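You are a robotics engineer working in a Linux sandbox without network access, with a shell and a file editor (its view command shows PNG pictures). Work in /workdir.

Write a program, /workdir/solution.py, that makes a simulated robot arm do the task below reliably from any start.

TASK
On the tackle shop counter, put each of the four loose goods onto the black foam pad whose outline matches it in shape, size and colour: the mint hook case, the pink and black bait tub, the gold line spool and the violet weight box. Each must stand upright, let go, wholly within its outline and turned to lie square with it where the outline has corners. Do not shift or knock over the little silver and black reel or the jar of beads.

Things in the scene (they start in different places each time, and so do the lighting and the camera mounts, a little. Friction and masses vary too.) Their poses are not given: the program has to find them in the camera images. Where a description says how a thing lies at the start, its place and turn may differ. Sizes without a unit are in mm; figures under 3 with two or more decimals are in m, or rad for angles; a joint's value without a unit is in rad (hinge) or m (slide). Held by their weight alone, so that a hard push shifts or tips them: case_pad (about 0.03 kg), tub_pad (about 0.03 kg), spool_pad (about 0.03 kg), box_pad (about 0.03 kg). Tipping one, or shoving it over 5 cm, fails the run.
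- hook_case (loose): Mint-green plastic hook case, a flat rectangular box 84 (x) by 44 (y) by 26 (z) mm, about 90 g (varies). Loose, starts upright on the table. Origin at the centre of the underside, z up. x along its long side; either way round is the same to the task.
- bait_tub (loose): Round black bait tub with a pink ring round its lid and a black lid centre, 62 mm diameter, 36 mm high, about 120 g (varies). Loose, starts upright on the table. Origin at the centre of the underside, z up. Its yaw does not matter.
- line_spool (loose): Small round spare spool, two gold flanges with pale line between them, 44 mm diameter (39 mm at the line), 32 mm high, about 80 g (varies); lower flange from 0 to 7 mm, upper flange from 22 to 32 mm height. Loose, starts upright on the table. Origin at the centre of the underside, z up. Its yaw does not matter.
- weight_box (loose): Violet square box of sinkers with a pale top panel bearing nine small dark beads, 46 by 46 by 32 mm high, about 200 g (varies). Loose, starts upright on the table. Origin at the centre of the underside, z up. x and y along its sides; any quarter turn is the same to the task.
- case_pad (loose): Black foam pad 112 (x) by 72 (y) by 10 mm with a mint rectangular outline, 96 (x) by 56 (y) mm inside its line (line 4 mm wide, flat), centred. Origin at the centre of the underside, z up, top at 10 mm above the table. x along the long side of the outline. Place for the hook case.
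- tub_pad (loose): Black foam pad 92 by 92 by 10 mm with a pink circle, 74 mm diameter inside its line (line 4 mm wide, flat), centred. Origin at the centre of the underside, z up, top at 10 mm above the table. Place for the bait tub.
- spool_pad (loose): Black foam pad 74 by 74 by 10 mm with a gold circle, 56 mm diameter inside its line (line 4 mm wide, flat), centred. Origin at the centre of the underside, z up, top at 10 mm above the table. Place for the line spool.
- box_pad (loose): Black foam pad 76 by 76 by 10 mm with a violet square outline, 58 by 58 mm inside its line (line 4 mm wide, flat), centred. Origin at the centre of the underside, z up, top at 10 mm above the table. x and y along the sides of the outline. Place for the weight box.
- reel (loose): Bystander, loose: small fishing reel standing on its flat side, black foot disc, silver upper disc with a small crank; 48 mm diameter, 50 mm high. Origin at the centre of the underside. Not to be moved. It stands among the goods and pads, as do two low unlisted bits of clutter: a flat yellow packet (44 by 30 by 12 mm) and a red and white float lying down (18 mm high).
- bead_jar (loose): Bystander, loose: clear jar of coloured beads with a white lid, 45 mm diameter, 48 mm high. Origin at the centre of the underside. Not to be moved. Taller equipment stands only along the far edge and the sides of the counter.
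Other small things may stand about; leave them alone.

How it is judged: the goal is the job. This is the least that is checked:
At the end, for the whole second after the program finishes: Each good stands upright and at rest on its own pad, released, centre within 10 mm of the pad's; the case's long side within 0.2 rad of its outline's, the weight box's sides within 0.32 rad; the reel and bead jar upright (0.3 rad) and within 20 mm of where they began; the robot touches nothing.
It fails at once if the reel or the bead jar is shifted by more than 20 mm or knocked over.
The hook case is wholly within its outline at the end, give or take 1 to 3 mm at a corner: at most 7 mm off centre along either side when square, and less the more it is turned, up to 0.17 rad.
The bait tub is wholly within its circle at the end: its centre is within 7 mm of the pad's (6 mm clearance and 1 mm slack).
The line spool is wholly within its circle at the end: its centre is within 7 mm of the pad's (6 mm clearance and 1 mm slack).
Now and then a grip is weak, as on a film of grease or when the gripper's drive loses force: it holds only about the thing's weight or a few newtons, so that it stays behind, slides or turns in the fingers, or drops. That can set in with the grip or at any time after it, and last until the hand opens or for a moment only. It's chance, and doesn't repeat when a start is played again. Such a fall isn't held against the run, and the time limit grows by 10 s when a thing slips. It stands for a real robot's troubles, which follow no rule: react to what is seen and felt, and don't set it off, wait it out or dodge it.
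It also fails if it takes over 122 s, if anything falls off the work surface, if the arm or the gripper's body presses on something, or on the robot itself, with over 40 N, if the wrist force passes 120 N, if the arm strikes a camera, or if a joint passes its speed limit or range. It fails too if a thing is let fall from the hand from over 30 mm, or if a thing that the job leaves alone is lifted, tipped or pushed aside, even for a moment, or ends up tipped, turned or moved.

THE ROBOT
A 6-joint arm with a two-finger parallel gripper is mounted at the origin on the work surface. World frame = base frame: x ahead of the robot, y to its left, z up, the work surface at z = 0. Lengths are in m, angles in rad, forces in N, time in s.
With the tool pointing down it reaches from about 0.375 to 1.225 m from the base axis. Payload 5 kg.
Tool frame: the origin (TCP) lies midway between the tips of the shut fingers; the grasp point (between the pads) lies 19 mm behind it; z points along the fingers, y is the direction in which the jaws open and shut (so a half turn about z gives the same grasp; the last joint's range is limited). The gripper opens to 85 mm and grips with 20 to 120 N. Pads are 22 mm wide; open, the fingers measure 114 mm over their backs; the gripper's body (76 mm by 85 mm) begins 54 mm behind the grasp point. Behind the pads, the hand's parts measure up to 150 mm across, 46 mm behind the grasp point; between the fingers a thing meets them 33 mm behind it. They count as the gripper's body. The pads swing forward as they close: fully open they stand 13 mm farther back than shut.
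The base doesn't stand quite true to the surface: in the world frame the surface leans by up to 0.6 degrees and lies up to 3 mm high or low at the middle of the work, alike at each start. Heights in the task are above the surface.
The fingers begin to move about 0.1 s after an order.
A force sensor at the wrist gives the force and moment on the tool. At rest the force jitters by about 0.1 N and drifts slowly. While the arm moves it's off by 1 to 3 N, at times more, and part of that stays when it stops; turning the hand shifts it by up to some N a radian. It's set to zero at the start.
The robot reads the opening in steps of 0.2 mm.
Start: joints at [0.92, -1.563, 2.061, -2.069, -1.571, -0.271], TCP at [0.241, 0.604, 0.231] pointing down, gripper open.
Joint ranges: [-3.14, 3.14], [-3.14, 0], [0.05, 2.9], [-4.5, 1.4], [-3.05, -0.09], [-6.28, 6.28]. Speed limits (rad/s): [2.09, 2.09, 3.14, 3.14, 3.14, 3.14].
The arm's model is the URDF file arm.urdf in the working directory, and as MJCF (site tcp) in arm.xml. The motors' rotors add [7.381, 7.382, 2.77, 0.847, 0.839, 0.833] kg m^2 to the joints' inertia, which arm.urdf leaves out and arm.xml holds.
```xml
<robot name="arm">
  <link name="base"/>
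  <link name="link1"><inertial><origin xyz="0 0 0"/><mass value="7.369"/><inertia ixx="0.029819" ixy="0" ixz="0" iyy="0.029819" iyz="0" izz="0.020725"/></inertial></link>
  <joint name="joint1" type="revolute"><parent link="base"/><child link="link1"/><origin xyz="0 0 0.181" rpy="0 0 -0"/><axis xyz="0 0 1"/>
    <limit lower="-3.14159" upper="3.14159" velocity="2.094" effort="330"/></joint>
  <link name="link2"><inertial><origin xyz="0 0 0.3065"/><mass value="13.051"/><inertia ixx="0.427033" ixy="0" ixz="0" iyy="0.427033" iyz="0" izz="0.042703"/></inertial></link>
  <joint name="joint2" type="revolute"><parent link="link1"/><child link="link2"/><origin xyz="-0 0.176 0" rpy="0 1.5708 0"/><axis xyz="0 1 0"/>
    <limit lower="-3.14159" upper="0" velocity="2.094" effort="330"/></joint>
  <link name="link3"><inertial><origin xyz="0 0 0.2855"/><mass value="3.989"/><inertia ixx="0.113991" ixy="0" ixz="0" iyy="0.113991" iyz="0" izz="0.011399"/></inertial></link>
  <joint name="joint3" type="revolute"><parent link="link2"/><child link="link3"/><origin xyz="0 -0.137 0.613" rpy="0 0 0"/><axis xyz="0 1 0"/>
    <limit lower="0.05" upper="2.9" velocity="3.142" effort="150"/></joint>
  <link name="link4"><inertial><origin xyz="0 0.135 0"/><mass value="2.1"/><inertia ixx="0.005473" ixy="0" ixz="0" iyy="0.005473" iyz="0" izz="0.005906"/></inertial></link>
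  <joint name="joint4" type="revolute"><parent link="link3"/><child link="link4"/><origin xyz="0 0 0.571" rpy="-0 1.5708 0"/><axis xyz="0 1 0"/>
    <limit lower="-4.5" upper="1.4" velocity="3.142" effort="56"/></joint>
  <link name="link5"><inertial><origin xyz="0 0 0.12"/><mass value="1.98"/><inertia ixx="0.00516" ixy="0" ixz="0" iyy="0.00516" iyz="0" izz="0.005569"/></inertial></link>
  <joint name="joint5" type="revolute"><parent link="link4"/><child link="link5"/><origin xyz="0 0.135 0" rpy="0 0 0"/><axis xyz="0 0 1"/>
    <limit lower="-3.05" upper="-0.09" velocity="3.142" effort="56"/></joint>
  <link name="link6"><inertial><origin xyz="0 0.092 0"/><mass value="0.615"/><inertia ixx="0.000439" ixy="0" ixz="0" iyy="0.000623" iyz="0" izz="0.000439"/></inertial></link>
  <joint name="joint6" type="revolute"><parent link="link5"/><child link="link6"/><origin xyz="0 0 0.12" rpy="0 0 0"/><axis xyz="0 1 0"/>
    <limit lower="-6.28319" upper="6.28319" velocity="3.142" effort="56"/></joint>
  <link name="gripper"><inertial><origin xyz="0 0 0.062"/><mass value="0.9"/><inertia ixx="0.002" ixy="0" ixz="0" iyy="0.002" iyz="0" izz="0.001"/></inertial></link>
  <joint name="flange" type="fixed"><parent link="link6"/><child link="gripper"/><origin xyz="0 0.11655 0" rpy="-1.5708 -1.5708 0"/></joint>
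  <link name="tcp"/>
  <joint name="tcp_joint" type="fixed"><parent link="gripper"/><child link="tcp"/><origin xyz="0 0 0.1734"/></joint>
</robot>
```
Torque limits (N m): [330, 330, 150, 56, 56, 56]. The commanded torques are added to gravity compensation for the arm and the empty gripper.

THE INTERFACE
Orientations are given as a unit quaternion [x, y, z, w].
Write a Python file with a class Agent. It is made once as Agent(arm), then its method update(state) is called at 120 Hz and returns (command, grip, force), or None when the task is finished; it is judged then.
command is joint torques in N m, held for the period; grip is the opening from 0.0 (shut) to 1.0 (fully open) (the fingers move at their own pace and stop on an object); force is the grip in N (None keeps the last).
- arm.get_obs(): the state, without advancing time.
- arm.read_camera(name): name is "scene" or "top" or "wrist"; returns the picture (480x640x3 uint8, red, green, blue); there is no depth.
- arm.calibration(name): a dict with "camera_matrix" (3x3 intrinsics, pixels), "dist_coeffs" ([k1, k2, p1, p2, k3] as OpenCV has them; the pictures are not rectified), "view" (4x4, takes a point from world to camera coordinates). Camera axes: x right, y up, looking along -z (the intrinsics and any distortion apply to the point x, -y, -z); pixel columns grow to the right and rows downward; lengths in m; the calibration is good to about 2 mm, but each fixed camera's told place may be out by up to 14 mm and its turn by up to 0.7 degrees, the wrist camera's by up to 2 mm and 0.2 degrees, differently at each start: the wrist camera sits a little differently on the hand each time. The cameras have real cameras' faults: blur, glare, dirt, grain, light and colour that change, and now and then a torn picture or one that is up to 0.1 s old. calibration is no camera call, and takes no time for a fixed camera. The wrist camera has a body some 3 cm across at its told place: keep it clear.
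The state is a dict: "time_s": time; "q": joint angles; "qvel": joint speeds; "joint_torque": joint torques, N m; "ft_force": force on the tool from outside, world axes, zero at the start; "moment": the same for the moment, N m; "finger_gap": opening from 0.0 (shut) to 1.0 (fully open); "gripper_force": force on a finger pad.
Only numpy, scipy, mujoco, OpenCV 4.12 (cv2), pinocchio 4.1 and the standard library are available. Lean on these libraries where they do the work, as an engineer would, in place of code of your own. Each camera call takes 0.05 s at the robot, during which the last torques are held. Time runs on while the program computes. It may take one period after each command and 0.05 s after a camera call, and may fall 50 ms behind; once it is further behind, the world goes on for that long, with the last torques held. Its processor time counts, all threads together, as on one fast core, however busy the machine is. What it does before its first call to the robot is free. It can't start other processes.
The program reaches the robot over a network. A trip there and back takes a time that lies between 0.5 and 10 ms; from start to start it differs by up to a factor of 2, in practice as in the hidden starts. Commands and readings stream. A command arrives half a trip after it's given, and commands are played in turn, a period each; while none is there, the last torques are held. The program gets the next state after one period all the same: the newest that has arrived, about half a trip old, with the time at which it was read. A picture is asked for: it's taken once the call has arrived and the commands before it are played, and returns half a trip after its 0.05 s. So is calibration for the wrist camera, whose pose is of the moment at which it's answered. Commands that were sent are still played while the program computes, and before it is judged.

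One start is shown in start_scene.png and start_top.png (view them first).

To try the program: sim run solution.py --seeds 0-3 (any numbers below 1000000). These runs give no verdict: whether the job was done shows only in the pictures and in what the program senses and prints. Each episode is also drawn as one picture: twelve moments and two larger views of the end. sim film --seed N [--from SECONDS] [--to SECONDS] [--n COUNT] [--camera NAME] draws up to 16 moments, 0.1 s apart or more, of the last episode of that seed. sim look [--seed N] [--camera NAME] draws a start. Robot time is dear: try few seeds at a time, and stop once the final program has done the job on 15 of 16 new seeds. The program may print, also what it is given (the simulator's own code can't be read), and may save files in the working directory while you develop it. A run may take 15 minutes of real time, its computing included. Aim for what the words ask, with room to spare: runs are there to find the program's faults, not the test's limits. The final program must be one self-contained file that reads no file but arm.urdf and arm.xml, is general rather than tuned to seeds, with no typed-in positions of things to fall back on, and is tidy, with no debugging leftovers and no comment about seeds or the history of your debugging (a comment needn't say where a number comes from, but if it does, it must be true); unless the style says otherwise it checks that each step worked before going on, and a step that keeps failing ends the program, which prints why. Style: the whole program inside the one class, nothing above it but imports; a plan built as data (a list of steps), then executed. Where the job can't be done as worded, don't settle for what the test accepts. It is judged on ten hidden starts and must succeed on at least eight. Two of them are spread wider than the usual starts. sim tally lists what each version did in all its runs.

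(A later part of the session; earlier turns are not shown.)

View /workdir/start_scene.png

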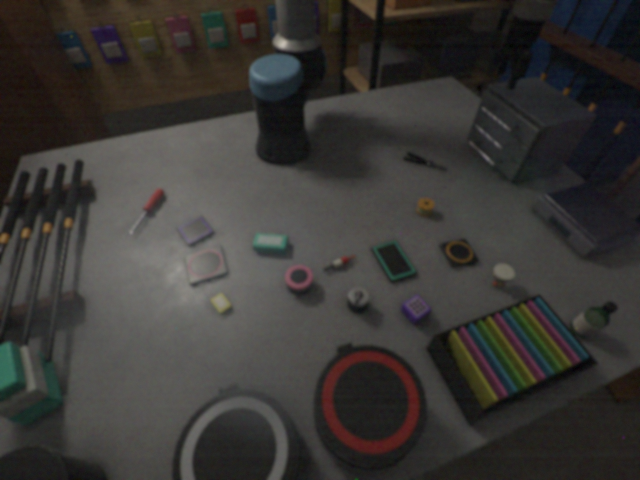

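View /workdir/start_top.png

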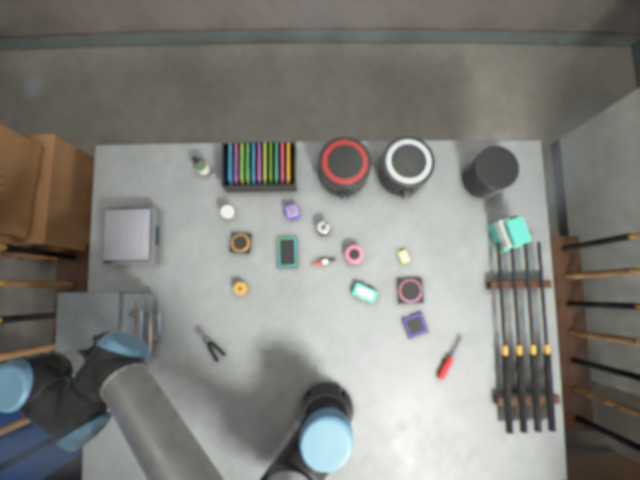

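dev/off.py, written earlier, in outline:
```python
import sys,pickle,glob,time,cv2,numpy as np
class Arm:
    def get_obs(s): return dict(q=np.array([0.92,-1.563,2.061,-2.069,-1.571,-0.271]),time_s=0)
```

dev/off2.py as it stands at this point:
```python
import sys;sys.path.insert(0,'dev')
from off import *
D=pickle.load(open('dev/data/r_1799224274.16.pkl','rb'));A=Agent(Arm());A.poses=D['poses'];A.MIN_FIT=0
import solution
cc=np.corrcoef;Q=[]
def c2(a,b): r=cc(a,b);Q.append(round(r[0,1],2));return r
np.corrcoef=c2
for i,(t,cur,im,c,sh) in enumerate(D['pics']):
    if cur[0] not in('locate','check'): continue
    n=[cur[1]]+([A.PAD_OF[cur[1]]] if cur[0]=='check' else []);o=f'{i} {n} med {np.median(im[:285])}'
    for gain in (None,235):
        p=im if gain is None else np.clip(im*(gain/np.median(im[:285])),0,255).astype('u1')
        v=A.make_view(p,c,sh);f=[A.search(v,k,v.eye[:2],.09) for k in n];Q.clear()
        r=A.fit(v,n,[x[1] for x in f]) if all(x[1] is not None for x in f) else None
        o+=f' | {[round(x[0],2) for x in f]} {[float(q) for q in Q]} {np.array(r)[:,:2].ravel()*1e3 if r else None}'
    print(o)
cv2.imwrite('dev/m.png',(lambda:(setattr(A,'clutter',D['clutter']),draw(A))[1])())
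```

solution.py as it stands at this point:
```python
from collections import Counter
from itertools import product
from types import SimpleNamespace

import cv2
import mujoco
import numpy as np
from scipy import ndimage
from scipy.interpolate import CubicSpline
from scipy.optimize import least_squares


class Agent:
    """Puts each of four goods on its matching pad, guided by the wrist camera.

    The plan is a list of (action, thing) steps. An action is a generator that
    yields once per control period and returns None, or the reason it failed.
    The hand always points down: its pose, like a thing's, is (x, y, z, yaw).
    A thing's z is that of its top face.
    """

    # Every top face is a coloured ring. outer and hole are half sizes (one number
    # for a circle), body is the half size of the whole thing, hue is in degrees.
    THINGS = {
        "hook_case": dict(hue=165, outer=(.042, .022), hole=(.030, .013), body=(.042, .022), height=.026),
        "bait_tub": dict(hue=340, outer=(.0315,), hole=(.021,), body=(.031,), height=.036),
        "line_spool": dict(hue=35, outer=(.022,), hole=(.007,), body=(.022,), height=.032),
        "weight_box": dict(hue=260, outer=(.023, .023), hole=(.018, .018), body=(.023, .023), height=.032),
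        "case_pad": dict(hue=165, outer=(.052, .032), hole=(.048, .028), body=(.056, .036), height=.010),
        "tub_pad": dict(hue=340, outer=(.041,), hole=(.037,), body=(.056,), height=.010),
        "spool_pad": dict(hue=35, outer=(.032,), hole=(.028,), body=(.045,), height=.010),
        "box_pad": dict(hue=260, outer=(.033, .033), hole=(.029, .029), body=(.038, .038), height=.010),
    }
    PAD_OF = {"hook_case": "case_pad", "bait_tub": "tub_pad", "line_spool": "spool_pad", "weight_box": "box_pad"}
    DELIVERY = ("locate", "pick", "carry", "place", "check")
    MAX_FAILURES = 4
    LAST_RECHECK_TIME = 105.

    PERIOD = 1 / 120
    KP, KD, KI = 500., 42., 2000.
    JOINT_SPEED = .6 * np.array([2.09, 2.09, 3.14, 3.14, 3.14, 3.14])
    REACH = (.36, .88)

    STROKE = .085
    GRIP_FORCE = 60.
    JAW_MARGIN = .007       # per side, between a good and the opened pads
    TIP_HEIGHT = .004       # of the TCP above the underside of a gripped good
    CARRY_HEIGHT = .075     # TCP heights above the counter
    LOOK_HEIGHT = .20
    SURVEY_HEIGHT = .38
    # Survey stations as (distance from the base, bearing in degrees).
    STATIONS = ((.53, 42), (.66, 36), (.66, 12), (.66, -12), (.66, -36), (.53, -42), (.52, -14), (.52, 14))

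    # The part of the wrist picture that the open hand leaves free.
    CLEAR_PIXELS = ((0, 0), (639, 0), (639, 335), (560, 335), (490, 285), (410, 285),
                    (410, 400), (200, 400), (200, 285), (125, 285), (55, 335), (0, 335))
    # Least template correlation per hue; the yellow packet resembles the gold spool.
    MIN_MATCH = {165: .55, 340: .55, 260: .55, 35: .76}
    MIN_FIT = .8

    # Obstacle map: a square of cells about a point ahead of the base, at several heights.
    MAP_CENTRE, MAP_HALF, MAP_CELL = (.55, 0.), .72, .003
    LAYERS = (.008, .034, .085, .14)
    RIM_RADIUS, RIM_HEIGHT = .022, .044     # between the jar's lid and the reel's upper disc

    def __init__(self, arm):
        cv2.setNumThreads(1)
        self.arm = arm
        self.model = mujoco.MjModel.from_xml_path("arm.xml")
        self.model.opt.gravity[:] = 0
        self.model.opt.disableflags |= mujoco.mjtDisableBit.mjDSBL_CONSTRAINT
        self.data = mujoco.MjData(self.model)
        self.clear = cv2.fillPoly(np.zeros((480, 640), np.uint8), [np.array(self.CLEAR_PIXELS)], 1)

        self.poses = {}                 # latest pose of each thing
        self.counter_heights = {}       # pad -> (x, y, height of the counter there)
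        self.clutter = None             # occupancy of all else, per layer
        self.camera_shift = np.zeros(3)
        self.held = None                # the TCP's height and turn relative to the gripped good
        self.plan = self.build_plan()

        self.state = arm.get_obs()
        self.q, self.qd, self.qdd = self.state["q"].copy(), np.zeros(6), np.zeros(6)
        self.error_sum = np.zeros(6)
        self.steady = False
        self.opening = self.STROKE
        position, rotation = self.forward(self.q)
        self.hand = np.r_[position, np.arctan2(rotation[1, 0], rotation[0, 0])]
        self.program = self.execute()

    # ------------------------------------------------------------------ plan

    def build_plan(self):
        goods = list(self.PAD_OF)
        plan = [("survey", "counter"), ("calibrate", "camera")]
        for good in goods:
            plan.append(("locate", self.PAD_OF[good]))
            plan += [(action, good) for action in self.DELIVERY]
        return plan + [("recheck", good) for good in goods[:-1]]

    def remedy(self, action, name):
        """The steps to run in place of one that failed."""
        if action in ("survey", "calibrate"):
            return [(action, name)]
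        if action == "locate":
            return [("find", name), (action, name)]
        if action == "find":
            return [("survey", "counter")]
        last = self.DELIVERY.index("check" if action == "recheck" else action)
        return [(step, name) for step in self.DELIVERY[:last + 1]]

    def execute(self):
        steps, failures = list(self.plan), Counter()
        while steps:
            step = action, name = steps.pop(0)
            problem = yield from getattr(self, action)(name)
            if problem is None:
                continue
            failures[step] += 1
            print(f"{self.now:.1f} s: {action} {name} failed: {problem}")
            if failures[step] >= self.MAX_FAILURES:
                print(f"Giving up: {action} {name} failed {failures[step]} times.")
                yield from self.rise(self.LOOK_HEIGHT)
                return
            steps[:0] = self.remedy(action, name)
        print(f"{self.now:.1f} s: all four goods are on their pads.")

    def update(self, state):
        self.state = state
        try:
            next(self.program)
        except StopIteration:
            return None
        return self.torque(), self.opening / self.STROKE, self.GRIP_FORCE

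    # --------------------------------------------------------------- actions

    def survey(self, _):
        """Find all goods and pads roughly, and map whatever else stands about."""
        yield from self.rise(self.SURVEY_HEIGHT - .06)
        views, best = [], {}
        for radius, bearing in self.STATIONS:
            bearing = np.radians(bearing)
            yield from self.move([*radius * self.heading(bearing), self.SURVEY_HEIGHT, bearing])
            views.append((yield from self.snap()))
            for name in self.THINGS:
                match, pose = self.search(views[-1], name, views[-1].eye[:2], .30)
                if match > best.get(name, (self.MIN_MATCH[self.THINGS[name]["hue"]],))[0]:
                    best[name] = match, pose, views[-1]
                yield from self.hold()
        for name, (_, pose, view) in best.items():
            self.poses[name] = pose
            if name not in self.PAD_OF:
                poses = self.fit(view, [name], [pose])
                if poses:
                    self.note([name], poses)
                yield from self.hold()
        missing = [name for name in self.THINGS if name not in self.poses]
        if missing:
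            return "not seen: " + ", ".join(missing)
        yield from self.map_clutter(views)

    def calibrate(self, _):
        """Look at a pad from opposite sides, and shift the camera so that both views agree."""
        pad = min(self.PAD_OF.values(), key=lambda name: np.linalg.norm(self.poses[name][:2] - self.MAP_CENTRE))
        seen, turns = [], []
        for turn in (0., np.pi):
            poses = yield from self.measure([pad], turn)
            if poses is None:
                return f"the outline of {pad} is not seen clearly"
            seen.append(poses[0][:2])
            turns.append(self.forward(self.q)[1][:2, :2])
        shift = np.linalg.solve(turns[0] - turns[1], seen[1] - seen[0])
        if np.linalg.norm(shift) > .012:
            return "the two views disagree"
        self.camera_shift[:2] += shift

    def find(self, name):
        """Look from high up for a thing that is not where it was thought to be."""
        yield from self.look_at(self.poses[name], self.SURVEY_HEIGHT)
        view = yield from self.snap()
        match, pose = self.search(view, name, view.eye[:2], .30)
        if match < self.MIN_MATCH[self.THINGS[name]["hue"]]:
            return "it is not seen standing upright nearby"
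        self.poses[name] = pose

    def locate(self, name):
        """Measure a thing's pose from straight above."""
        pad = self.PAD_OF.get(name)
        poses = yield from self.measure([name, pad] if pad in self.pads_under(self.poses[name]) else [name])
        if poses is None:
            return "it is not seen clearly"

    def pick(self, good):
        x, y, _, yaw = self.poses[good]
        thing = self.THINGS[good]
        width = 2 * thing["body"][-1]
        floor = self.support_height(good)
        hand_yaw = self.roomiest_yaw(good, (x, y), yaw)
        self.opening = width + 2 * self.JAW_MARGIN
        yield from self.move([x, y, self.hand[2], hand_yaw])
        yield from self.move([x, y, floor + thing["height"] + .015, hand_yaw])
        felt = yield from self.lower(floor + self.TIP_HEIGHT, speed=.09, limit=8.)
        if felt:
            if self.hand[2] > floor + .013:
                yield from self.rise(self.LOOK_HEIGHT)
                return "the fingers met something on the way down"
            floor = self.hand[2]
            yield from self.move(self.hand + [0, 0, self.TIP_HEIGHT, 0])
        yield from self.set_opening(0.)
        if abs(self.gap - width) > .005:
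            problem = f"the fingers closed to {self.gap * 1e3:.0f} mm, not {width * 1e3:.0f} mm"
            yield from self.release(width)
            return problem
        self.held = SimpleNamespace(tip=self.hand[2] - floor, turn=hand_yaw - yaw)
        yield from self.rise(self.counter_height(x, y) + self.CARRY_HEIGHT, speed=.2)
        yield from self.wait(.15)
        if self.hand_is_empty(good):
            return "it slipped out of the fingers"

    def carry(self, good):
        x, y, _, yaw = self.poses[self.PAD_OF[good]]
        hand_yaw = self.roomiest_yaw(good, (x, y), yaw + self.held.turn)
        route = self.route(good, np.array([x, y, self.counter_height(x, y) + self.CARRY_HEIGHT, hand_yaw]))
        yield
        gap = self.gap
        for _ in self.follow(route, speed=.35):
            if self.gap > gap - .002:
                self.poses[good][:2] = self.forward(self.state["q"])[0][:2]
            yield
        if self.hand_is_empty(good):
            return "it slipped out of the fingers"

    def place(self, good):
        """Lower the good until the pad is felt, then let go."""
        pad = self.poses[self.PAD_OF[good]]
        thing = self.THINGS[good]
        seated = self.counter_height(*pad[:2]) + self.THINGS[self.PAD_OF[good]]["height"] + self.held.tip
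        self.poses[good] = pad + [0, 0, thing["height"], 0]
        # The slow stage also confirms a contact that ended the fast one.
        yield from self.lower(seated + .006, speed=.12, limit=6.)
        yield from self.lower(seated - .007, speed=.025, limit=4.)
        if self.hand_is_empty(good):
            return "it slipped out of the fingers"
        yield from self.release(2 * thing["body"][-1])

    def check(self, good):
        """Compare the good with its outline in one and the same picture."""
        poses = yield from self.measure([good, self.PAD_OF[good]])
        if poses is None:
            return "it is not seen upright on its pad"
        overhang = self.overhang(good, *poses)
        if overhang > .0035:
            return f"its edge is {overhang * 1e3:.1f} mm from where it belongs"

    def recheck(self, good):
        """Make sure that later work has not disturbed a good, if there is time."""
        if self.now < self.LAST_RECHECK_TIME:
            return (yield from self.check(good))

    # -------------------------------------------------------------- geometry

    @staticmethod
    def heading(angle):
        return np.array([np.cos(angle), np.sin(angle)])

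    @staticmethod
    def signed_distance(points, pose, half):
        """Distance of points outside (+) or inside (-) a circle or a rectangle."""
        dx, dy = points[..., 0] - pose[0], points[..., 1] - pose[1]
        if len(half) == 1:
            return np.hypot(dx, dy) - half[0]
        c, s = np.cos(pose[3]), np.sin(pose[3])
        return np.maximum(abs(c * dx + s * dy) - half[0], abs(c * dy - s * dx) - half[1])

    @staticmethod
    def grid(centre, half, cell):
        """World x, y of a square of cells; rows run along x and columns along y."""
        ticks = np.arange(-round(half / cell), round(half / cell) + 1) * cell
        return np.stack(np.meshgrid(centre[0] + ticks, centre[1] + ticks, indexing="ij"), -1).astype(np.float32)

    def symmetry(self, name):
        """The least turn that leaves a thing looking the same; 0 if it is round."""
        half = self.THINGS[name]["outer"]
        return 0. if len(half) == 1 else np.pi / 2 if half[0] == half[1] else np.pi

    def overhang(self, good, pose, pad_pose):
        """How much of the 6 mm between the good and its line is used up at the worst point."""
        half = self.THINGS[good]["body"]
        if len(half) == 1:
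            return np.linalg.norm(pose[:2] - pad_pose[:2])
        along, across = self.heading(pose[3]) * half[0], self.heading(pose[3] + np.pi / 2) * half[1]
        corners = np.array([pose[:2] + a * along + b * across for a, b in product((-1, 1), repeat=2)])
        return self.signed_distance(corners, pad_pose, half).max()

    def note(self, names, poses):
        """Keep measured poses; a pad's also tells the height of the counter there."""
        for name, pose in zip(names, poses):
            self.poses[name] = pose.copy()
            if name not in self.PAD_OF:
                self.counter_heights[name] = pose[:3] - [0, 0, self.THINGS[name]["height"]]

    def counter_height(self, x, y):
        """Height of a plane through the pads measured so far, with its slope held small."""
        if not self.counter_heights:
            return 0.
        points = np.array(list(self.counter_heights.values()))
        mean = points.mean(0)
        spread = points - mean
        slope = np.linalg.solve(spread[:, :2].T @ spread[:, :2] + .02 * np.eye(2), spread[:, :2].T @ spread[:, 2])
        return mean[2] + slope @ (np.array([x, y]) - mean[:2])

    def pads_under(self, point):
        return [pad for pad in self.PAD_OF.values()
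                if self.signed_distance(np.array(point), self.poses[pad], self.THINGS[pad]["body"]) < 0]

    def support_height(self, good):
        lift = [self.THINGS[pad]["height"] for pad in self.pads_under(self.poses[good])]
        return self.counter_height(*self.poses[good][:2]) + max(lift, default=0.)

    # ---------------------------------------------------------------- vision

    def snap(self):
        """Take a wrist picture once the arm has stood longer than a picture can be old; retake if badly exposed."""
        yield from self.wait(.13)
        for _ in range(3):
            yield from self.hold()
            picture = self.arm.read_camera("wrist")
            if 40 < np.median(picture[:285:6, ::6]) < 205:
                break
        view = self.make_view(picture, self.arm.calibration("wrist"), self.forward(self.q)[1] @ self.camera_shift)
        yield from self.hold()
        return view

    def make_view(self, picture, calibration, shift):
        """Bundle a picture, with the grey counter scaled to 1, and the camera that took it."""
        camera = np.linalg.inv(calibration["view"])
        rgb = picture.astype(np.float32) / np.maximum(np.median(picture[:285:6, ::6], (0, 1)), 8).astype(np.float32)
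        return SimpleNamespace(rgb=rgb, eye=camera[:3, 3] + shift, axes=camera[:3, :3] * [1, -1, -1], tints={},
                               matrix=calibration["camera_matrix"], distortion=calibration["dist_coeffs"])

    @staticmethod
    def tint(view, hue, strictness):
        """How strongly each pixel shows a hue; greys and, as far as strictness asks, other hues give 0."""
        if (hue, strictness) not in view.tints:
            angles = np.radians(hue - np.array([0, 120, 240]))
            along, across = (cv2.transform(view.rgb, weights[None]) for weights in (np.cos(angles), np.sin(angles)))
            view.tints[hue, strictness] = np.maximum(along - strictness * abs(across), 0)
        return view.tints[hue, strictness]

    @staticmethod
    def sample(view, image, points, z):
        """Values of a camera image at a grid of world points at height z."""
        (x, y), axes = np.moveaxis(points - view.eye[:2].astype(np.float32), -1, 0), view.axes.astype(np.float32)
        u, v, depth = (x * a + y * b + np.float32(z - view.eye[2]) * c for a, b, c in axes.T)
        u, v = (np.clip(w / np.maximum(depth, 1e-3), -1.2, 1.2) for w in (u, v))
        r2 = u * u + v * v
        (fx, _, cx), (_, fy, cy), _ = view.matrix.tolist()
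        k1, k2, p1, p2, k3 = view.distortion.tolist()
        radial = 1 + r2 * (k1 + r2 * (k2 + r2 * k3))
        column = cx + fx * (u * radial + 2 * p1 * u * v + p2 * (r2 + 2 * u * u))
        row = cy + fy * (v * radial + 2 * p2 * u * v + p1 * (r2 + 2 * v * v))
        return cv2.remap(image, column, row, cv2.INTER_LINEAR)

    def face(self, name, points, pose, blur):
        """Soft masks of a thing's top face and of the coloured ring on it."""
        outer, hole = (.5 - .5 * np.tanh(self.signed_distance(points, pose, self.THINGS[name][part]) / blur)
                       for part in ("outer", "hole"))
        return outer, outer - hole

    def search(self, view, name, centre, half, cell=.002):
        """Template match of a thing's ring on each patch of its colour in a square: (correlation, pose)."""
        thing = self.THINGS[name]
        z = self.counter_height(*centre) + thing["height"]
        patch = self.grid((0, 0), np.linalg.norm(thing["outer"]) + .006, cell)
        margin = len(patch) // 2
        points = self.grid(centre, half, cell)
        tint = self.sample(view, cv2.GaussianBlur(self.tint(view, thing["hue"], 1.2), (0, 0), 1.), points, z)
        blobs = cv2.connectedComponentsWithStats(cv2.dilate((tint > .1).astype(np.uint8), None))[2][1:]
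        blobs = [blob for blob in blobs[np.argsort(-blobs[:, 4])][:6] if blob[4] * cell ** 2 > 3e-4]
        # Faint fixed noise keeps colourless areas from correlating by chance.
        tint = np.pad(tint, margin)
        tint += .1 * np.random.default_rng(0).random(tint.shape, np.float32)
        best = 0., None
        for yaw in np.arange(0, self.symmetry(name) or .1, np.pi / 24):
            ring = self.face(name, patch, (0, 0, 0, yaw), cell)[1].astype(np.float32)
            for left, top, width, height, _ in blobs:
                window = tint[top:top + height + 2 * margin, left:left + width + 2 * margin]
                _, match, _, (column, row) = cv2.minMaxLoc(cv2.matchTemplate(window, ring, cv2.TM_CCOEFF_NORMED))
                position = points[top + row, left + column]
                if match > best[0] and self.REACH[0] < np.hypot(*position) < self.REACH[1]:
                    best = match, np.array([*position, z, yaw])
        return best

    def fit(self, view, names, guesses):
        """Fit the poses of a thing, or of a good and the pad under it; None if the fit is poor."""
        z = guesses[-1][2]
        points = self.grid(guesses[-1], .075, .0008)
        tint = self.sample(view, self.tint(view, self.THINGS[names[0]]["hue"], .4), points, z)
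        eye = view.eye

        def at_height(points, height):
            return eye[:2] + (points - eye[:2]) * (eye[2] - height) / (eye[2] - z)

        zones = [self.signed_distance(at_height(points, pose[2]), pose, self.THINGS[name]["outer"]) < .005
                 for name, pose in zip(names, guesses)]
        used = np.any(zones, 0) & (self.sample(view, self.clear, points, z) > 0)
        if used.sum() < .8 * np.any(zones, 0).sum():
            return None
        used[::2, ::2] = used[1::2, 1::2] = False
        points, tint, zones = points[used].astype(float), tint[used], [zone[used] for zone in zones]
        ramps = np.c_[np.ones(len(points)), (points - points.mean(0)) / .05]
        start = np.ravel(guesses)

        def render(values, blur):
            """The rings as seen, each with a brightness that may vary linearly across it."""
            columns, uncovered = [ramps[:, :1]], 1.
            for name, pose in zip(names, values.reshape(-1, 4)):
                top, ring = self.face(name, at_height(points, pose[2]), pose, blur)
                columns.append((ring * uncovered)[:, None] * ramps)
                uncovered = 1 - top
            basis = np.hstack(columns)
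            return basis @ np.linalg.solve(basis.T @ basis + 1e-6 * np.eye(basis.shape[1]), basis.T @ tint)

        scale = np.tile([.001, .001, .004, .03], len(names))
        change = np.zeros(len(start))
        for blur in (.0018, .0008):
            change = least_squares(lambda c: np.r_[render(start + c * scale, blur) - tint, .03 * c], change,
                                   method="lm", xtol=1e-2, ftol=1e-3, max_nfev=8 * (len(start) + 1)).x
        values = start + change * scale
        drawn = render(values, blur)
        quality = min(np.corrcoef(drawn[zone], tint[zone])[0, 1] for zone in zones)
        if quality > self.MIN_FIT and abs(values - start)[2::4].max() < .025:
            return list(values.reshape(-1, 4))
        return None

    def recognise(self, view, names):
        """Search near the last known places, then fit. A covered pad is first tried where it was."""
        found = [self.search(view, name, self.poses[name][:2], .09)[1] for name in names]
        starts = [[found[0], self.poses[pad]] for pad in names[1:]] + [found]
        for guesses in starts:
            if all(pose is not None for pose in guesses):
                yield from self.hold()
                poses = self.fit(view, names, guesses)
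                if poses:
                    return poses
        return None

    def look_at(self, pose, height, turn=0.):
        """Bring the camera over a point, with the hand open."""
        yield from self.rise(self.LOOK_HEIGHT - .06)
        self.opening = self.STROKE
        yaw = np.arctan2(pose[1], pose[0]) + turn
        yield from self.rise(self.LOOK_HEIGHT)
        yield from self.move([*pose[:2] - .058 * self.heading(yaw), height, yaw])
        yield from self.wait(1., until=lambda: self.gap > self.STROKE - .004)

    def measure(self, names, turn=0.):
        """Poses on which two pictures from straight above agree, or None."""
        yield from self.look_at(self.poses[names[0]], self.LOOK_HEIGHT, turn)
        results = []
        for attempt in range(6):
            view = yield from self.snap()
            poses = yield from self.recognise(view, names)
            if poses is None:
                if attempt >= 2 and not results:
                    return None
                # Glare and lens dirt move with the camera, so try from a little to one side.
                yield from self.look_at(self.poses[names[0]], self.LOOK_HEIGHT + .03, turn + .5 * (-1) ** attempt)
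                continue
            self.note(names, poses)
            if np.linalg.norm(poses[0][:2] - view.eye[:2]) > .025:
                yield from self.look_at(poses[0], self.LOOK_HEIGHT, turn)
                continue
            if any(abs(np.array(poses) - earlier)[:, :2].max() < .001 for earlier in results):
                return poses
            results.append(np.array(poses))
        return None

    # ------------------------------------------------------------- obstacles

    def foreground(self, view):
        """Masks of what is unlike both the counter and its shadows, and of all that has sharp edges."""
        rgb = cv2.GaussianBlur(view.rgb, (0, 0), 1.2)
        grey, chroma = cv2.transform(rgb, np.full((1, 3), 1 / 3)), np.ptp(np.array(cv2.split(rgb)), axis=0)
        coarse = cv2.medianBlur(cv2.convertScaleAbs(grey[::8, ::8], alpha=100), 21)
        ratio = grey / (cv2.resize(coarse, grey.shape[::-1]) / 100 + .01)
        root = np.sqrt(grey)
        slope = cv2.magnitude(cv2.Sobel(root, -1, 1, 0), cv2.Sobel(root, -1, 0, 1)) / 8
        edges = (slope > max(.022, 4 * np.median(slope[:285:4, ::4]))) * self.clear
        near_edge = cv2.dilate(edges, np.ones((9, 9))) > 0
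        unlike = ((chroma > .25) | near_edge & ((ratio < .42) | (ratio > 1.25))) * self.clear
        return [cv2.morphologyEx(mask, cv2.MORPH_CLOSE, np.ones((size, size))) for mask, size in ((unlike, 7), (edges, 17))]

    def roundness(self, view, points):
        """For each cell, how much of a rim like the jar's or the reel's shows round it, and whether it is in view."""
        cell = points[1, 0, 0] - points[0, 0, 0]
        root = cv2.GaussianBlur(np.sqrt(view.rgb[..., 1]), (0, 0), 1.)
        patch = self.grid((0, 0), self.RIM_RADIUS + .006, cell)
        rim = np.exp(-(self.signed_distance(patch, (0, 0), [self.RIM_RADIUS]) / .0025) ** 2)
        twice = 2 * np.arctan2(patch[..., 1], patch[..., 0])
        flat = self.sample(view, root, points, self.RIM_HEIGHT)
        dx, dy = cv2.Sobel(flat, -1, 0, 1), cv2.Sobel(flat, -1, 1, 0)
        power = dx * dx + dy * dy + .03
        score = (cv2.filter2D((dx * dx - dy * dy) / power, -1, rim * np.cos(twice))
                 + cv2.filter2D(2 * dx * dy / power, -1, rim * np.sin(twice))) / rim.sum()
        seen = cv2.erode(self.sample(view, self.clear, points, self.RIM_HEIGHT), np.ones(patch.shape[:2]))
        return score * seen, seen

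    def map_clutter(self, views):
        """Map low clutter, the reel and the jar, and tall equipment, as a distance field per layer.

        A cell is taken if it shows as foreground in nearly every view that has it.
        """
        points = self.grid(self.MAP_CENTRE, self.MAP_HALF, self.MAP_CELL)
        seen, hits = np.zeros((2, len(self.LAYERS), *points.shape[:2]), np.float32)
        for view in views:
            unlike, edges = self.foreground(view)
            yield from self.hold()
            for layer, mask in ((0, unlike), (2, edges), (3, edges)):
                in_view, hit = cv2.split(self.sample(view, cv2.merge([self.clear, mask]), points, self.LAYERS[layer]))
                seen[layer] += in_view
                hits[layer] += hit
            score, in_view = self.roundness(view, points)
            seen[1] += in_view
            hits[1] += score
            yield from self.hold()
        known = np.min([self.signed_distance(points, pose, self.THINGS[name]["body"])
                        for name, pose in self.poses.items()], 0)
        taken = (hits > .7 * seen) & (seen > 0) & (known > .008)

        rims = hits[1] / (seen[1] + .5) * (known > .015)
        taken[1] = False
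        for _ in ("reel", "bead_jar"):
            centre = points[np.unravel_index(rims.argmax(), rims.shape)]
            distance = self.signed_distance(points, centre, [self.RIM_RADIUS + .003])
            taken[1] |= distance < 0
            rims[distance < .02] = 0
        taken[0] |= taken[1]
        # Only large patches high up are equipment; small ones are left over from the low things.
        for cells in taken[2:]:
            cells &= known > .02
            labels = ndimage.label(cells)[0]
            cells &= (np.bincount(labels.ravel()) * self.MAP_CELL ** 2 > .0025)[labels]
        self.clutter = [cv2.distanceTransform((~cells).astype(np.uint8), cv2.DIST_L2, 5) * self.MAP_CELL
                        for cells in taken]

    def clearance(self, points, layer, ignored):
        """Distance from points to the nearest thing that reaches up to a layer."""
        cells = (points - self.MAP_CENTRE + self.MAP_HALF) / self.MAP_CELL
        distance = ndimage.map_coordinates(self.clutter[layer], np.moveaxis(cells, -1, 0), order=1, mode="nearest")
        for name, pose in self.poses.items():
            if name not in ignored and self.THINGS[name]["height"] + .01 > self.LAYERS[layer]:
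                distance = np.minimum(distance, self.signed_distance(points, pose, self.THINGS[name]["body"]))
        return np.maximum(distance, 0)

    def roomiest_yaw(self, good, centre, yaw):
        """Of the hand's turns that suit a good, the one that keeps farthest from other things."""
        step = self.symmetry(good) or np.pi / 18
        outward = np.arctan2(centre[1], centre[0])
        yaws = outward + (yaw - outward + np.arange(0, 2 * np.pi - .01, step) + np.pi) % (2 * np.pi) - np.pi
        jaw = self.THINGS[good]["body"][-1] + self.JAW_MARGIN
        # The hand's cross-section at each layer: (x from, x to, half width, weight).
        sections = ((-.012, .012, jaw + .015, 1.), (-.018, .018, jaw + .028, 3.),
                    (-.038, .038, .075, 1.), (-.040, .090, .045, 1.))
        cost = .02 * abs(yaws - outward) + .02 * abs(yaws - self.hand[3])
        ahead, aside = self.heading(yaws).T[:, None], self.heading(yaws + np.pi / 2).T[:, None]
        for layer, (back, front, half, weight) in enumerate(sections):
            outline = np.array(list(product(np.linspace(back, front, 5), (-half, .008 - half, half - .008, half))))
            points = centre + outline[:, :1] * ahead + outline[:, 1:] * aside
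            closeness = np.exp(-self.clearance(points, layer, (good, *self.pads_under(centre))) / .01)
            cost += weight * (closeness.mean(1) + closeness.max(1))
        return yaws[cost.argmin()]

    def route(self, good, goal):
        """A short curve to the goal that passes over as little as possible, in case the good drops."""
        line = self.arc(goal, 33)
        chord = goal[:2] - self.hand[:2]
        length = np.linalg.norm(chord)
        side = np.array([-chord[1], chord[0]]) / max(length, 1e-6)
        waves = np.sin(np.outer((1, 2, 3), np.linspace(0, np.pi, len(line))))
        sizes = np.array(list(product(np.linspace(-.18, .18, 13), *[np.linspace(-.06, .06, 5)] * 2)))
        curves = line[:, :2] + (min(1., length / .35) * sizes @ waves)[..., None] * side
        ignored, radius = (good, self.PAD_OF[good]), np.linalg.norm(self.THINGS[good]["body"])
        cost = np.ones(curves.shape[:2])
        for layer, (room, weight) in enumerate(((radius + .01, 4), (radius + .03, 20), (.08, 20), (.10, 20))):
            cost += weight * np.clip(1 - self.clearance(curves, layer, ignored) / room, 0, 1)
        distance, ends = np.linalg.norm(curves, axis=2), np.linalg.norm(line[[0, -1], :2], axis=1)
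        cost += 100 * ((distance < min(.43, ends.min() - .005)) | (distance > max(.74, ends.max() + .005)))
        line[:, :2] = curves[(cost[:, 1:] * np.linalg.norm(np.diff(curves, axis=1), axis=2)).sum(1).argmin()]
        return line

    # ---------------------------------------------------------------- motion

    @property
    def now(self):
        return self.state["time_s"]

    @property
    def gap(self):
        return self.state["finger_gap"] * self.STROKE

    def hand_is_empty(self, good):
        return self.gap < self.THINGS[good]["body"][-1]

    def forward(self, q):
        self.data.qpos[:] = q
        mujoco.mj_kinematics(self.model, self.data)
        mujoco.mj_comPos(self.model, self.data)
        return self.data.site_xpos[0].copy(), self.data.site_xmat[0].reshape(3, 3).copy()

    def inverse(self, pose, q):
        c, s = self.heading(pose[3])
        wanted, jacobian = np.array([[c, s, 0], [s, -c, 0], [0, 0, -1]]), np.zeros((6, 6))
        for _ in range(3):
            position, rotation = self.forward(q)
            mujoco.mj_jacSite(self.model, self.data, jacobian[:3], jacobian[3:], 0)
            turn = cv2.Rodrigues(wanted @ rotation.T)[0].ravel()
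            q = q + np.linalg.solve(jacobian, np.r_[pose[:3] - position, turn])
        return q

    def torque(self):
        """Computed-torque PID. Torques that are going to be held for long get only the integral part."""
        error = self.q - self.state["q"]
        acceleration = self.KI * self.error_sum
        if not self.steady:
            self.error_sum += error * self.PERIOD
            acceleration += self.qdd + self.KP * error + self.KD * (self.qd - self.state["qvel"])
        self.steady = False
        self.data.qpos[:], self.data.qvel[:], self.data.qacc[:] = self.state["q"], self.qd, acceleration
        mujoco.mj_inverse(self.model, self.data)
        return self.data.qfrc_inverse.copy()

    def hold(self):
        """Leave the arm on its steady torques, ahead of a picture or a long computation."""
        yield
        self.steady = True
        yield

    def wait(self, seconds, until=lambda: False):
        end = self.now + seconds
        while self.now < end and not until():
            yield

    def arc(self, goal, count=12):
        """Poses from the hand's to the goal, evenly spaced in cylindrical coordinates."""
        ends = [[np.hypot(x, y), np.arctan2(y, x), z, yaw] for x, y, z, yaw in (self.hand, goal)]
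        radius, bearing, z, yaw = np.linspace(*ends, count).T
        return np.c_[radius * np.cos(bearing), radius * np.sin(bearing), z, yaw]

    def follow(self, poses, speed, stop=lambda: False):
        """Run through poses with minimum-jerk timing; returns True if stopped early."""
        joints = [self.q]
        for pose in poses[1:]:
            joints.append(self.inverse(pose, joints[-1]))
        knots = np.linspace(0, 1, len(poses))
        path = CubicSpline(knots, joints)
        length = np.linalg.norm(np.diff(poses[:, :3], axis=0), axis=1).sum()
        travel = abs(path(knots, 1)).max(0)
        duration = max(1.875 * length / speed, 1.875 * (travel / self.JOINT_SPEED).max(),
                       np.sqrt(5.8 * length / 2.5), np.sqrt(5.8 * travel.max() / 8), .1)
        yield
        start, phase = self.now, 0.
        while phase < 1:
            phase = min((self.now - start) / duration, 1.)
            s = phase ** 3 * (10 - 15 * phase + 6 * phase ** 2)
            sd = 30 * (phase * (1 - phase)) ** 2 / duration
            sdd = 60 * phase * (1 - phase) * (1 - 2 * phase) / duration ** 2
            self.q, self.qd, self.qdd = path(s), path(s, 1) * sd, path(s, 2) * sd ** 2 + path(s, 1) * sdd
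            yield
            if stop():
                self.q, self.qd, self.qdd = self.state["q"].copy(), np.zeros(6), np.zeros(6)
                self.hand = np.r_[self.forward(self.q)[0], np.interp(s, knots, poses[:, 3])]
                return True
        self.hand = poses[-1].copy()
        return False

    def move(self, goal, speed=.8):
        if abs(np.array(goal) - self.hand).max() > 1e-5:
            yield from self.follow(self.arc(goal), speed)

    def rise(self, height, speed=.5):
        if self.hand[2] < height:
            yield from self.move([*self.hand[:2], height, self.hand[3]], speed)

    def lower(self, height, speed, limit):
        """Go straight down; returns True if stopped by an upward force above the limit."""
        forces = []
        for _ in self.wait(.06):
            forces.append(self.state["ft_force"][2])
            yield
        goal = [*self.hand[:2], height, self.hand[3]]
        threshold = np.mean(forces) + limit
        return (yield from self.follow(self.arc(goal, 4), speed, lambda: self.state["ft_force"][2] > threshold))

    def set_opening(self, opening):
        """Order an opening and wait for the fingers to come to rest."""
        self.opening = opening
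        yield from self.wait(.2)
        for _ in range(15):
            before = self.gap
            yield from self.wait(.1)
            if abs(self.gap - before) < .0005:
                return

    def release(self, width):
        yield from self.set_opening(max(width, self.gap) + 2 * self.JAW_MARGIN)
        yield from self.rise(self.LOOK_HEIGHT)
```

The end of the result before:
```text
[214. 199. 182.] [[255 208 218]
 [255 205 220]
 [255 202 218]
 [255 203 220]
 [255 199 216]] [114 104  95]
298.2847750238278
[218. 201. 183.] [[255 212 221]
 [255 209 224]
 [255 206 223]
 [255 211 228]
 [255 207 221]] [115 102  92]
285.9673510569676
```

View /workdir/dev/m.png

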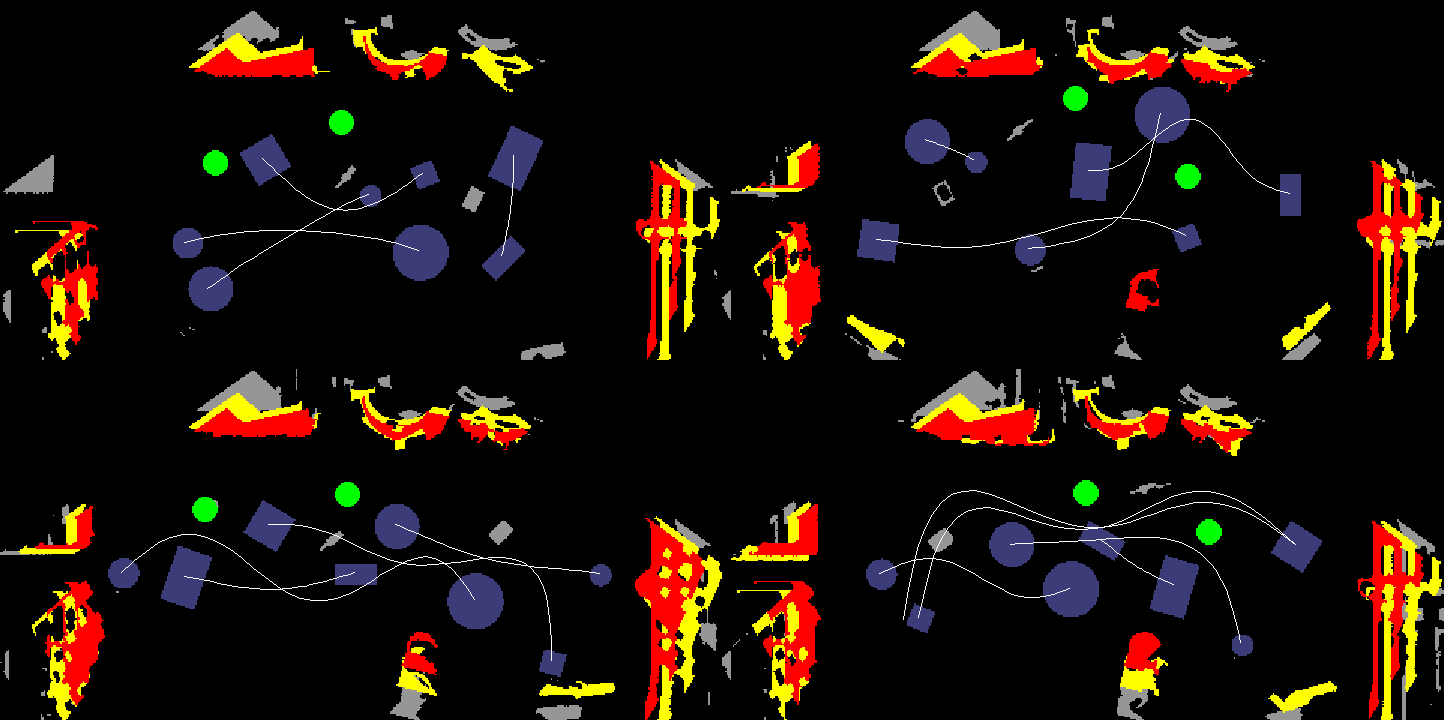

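```bash
cd /workdir; cat > dev/ed5.py <<'E'
s=open('solution.py').read()
def between(a,b,new):
    global s
    i=s.index(a);j=s.index(b,i);s=s[:i]+new+s[j:]
def rep(a,b):
    global s
    assert a in s,a
    s=s.replace(a,b)
between('        rgb = picture.astype','        return SimpleNamespace(rgb','''        counter = np.maximum(np.median(picture[:285:6, ::6], (0, 1)), 8).astype(np.float32)
        rgb = picture / counter
        # White balance would bend the hue of a pixel that has a channel at full scale.
        clipped = np.max(cv2.split(picture), 0) > 250
        rgb[clipped] = picture[clipped] / counter.mean()
''')
rep('self.tint(view, thing["hue"], 1.2)','self.tint(view, thing["hue"], .9)')
rep('["hue"], .4)','["hue"], .3)')
rep('[:6] if blob','[:8] if blob')
between('        if self.hand_is_empty(good):\n            return "it slipped out of the fingers"\n\n    def carry','    def carry','''        if self.hand_is_empty(good):
            return "it slipped out of the fingers"
        if self.state["gripper_force"] < self.GRIP_FORCE / 2:
            return (yield from self.set_down(good, floor)) or "the grip was weak, so it was put back"

''')
between('        """Lower the good until the pad is felt','    def check(','''        pad = self.PAD_OF[good]
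        self.poses[good] = self.poses[pad] + [0, 0, self.THINGS[good]["height"], 0]
        return (yield from self.set_down(good, self.support_height(good)))

''')
rep('''    def release(self''','''    def set_down(self, good, floor):
        """Lower a good until its support is felt, then let go. The slow stage confirms the fast one."""
        for above, speed, limit in ((.006, .12, 6.), (-.006, .025, 4.)):
            yield from self.lower(floor + self.held.tip + above, speed, limit)
            yield from self.wait(.5, until=lambda: self.state["gripper_force"] > 1.)
            if self.hand_is_empty(good):
                return "it slipped out of the fingers"
        yield from self.release(2 * self.THINGS[good]["body"][-1])

    def release(self''')
between('        """Go straight down','    def set_opening','''        """Go straight down; returns True if stopped by an upward force or by the fingers losing their load."""
        forces = []
        for _ in self.wait(.06):
            forces.append(self.state["ft_force"][2])
            yield
        most_force, least_gap = np.mean(forces) + limit, min(self.gap, self.opening or self.STROKE) - .005
        return (yield from self.follow(self.arc([*self.hand[:2], height, self.hand[3]], 4), speed,
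                                       lambda: self.state["ft_force"][2] > most_force or self.gap < least_gap))

''')
rep("min(self.gap, self.opening or self.STROKE) - .005","self.gap - .005")
rep('''        yield from self.move([x, y, floor + thing["height"] + .015, hand_yaw])
''','''        yield from self.move([x, y, floor + self.CARRY_HEIGHT - .015, hand_yaw])
        yield from self.wait(1., until=lambda: self.gap < self.opening + .002)
''')
rep("floor + self.TIP_HEIGHT, speed=.09","floor + self.TIP_HEIGHT, speed=.11")
between('        waves = np.sin','        distance, ends','''        waves = np.sin(np.outer((1, 2, 3, 4), np.linspace(0, np.pi, len(line))))
        sizes = np.array(list(product(*(np.linspace(-most, most, count)
                                        for most, count in ((.18, 13), (.075, 7), (.05, 5), (.025, 3))))))
        curves = line[:, :2] + (min(1., length / .35) * sizes @ waves)[..., None] * side
        radius = np.linalg.norm(self.THINGS[good]["body"])
        # (layer, things that do not count, room wanted, cost of having none)
        hazards = ((0, (good, self.PAD_OF[good]), radius, 2), (0, self.THINGS, radius + .015, 20),
                   (1, (good,), radius + .03, 30), (2, (), .08, 20), (3, (), .09, 20))
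        cost = np.ones(curves.shape[:2])
        for layer, ignored, room, weight in hazards:
            cost += weight * np.clip(1 - self.clearance(curves, layer, ignored) / room, 0, 1)
''')
rep('''        route = self.route(good''','''        yield from self.hold()
        route = self.route(good''')
rep('''hand_yaw]))
        yield
        gap = self.gap
''','''hand_yaw]))
        gap = self.gap
        yield from self.hold()
''')
open('solution.py','w').write(s)
E
python dev/ed5.py
cat > dev/off2.py <<'E'
import sys;sys.path.insert(0,'dev')
from off import *
from collections import defaultdict
cc=np.corrcoef;Q=[]
def c2(a,b): r=cc(a,b);Q.append(round(float(r[0,1]),2));return r
np.corrcoef=c2
R=defaultdict(list)
def run(g):
    try:
        while True: next(g)
    except StopIteration as e: return e.value
for f in sys.argv[1:]:
  D=pickle.load(open(f,'rb'));A=Agent(Arm());A.poses=D['poses']
  for gain in (None,215):
    G=lambda im: im if gain is None else np.clip(im*(gain/np.median(im[:285])),0,255).astype('u1')
    V=[A.make_view(G(p[2]),p[3],p[4]) for p in D['pics'][:8]]
    for n in A.THINGS:
        r=[A.search(v,n,v.eye[:2],.3) for v in V];ok=[p is not None and np.linalg.norm(p[:2]-A.poses[n][:2])<.012 for m,p in r]
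        R['survey true',n,gain].append(max([m for (m,p),o in zip(r,ok) if o],default=0));R['survey false',n,gain].append(-max([m for (m,p),o in zip(r,ok) if not o],default=0))
  for i,(t,cur,im,c,sh) in enumerate(D['pics']):
    if cur[0] not in('locate','check'): continue
    n=[cur[1]]+([A.PAD_OF[cur[1]]] if cur[0]=='check' else [])
    v=A.make_view(im,c,sh)
    if cur[1] in A.PAD_OF: A.poses[n[0]][:2]=v.eye[:2]
    res=[]
    for gain in (None,215):
        p=im if gain is None else np.clip(im*(gain/np.median(im[:285])),0,255).astype('u1')
        Q.clear();r=run(A.recognise(A.make_view(p,c,sh),n));res.append(r)
        R[cur[0],n[0],gain].append(min(Q[-len(n):]) if Q else 0)
    if res[0]: A.note(n,res[0])
    else: print('fail',f,i,cur)
    if res[0] and res[1]: R['shift','',0].append(-abs(np.array(res[0])-res[1])[:,:2].max()*1e3)
for k in sorted(R,key=str): print(k,np.round(np.sort(R[k])[:4],2).tolist())
E
OMP_NUM_THREADS=1 python dev/off2.py dev/data/r_*
```

```text
('check', 'bait_tub', 215) [0.83, 0.83, 0.83, 0.83]
('check', 'bait_tub', None) [0.94, 0.94, 0.94, 0.99]
('check', 'hook_case', 215) [0.85, 0.85, 0.86, 0.86]
('check', 'hook_case', None) [0.97, 0.97, 0.97, 0.97]
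('check', 'line_spool', 215) [0.82, 0.85, 0.85, 0.86]
('check', 'line_spool', None) [0.89, 0.91, 0.91, 0.91]
('check', 'weight_box', 215) [0.67, 0.67, 0.92, 0.92]
('check', 'weight_box', None) [0.96, 0.96, 0.96, 0.96]
('locate', 'bait_tub', 215) [0.3, 0.3, 0.63, 0.65]
('locate', 'bait_tub', None) [0.98, 0.98, 0.99, 0.99]
('locate', 'box_pad', 215) [0.85, 0.86, 0.86, 0.86]
('locate', 'box_pad', None) [0.94, 0.99, 0.99, 0.99]
('locate', 'case_pad', 215) [0.89, 0.89, 0.91, 0.91]
('locate', 'case_pad', None) [0.98, 1.0, 1.0, 1.0]
('locate', 'hook_case', 215) [0.67, 0.71, 0.94, 0.94]
('locate', 'hook_case', None) [0.97, 0.97, 0.98, 0.98]
('locate', 'line_spool', 215) [0.93, 0.93, 0.96, 0.96]
('locate', 'line_spool', None) [0.95, 0.95, 0.95, 0.95]
('locate', 'spool_pad', 215) [0.9, 0.91, 0.92, 0.93]
('locate', 'spool_pad', None) [0.93, 0.99, 0.99, 0.99]
('locate', 'tub_pad', 215) [0.0, 0.04, 0.62, 0.65]
('locate', 'tub_pad', None) [0.85, 0.88, 0.96, 0.98]
('locate', 'weight_box', 215) [0.91, 0.92, 0.93, 0.93]
('locate', 'weight_box', None) [0.95, 0.95, 0.95, 0.96]
('shift', '', 0) [-1.14, -1.07, -1.01, -1.0]
('survey false', 'bait_tub', 215) [-0.39, -0.33, -0.29, -0.28]
('survey false', 'bait_tub', None) [-0.36, -0.35, -0.32, -0.3]
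('survey false', 'box_pad', 215) [-0.42, -0.4, -0.39, -0.35]
('survey false', 'box_pad', None) [-0.4, -0.36, -0.33, -0.33]
('survey false', 'case_pad', 215) [-0.41, -0.35, -0.32, -0.28]
('survey false', 'case_pad', None) [-0.32, -0.32, -0.3, -0.29]
('survey false', 'hook_case', 215) [-0.45, -0.43, -0.43, -0.42]
('survey false', 'hook_case', None) [-0.45, -0.44, -0.44, -0.43]
('survey false', 'line_spool', 215) [-0.65, -0.61, -0.58, -0.57]
('survey false', 'line_spool', None) [-0.71, -0.69, -0.67, -0.64]
('survey false', 'spool_pad', 215) [-0.3, -0.25, -0.25, -0.22]
('survey false', 'spool_pad', None) [-0.25, -0.24, -0.21, -0.21]
('survey false', 'tub_pad', 215) [-0.24, -0.24, -0.23, -0.19]
('survey false', 'tub_pad', None) [-0.24, -0.24, -0.17, -0.09]
('survey false', 'weight_box', 215) [-0.44, -0.4, -0.37, -0.37]
('survey false', 'weight_box', None) [-0.46, -0.42, -0.4, -0.4]
('survey true', 'bait_tub', 215) [0.0, 0.64, 0.79, 0.83]
('survey true', 'bait_tub', None) [0.97, 0.97, 0.97, 0.98]
('survey true', 'box_pad', 215) [0.8, 0.84, 0.85, 0.86]
('survey true', 'box_pad', None) [0.89, 0.92, 0.92, 0.96]
('survey true', 'case_pad', 215) [0.76, 0.81, 0.82, 0.86]
('survey true', 'case_pad', None) [0.83, 0.86, 0.89, 0.94]
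('survey true', 'hook_case', 215) [0.79, 0.82, 0.87, 0.92]
('survey true', 'hook_case', None) [0.94, 0.94, 0.95, 0.96]
('survey true', 'line_spool', 215) [0.84, 0.87, 0.87, 0.93]
('survey true', 'line_spool', None) [0.93, 0.95, 0.96, 0.96]
('survey true', 'spool_pad', 215) [0.87, 0.89, 0.92, 0.92]
('survey true', 'spool_pad', None) [0.97, 0.97, 0.98, 0.98]
('survey true', 'tub_pad', 215) [0.63, 0.68, 0.69, 0.77]
('survey true', 'tub_pad', None) [0.89, 0.94, 0.95, 0.96]
('survey true', 'weight_box', 215) [0.6, 0.8, 0.82, 0.87]
('survey true', 'weight_box', None) [0.89, 0.9, 0.91, 0.92]
```

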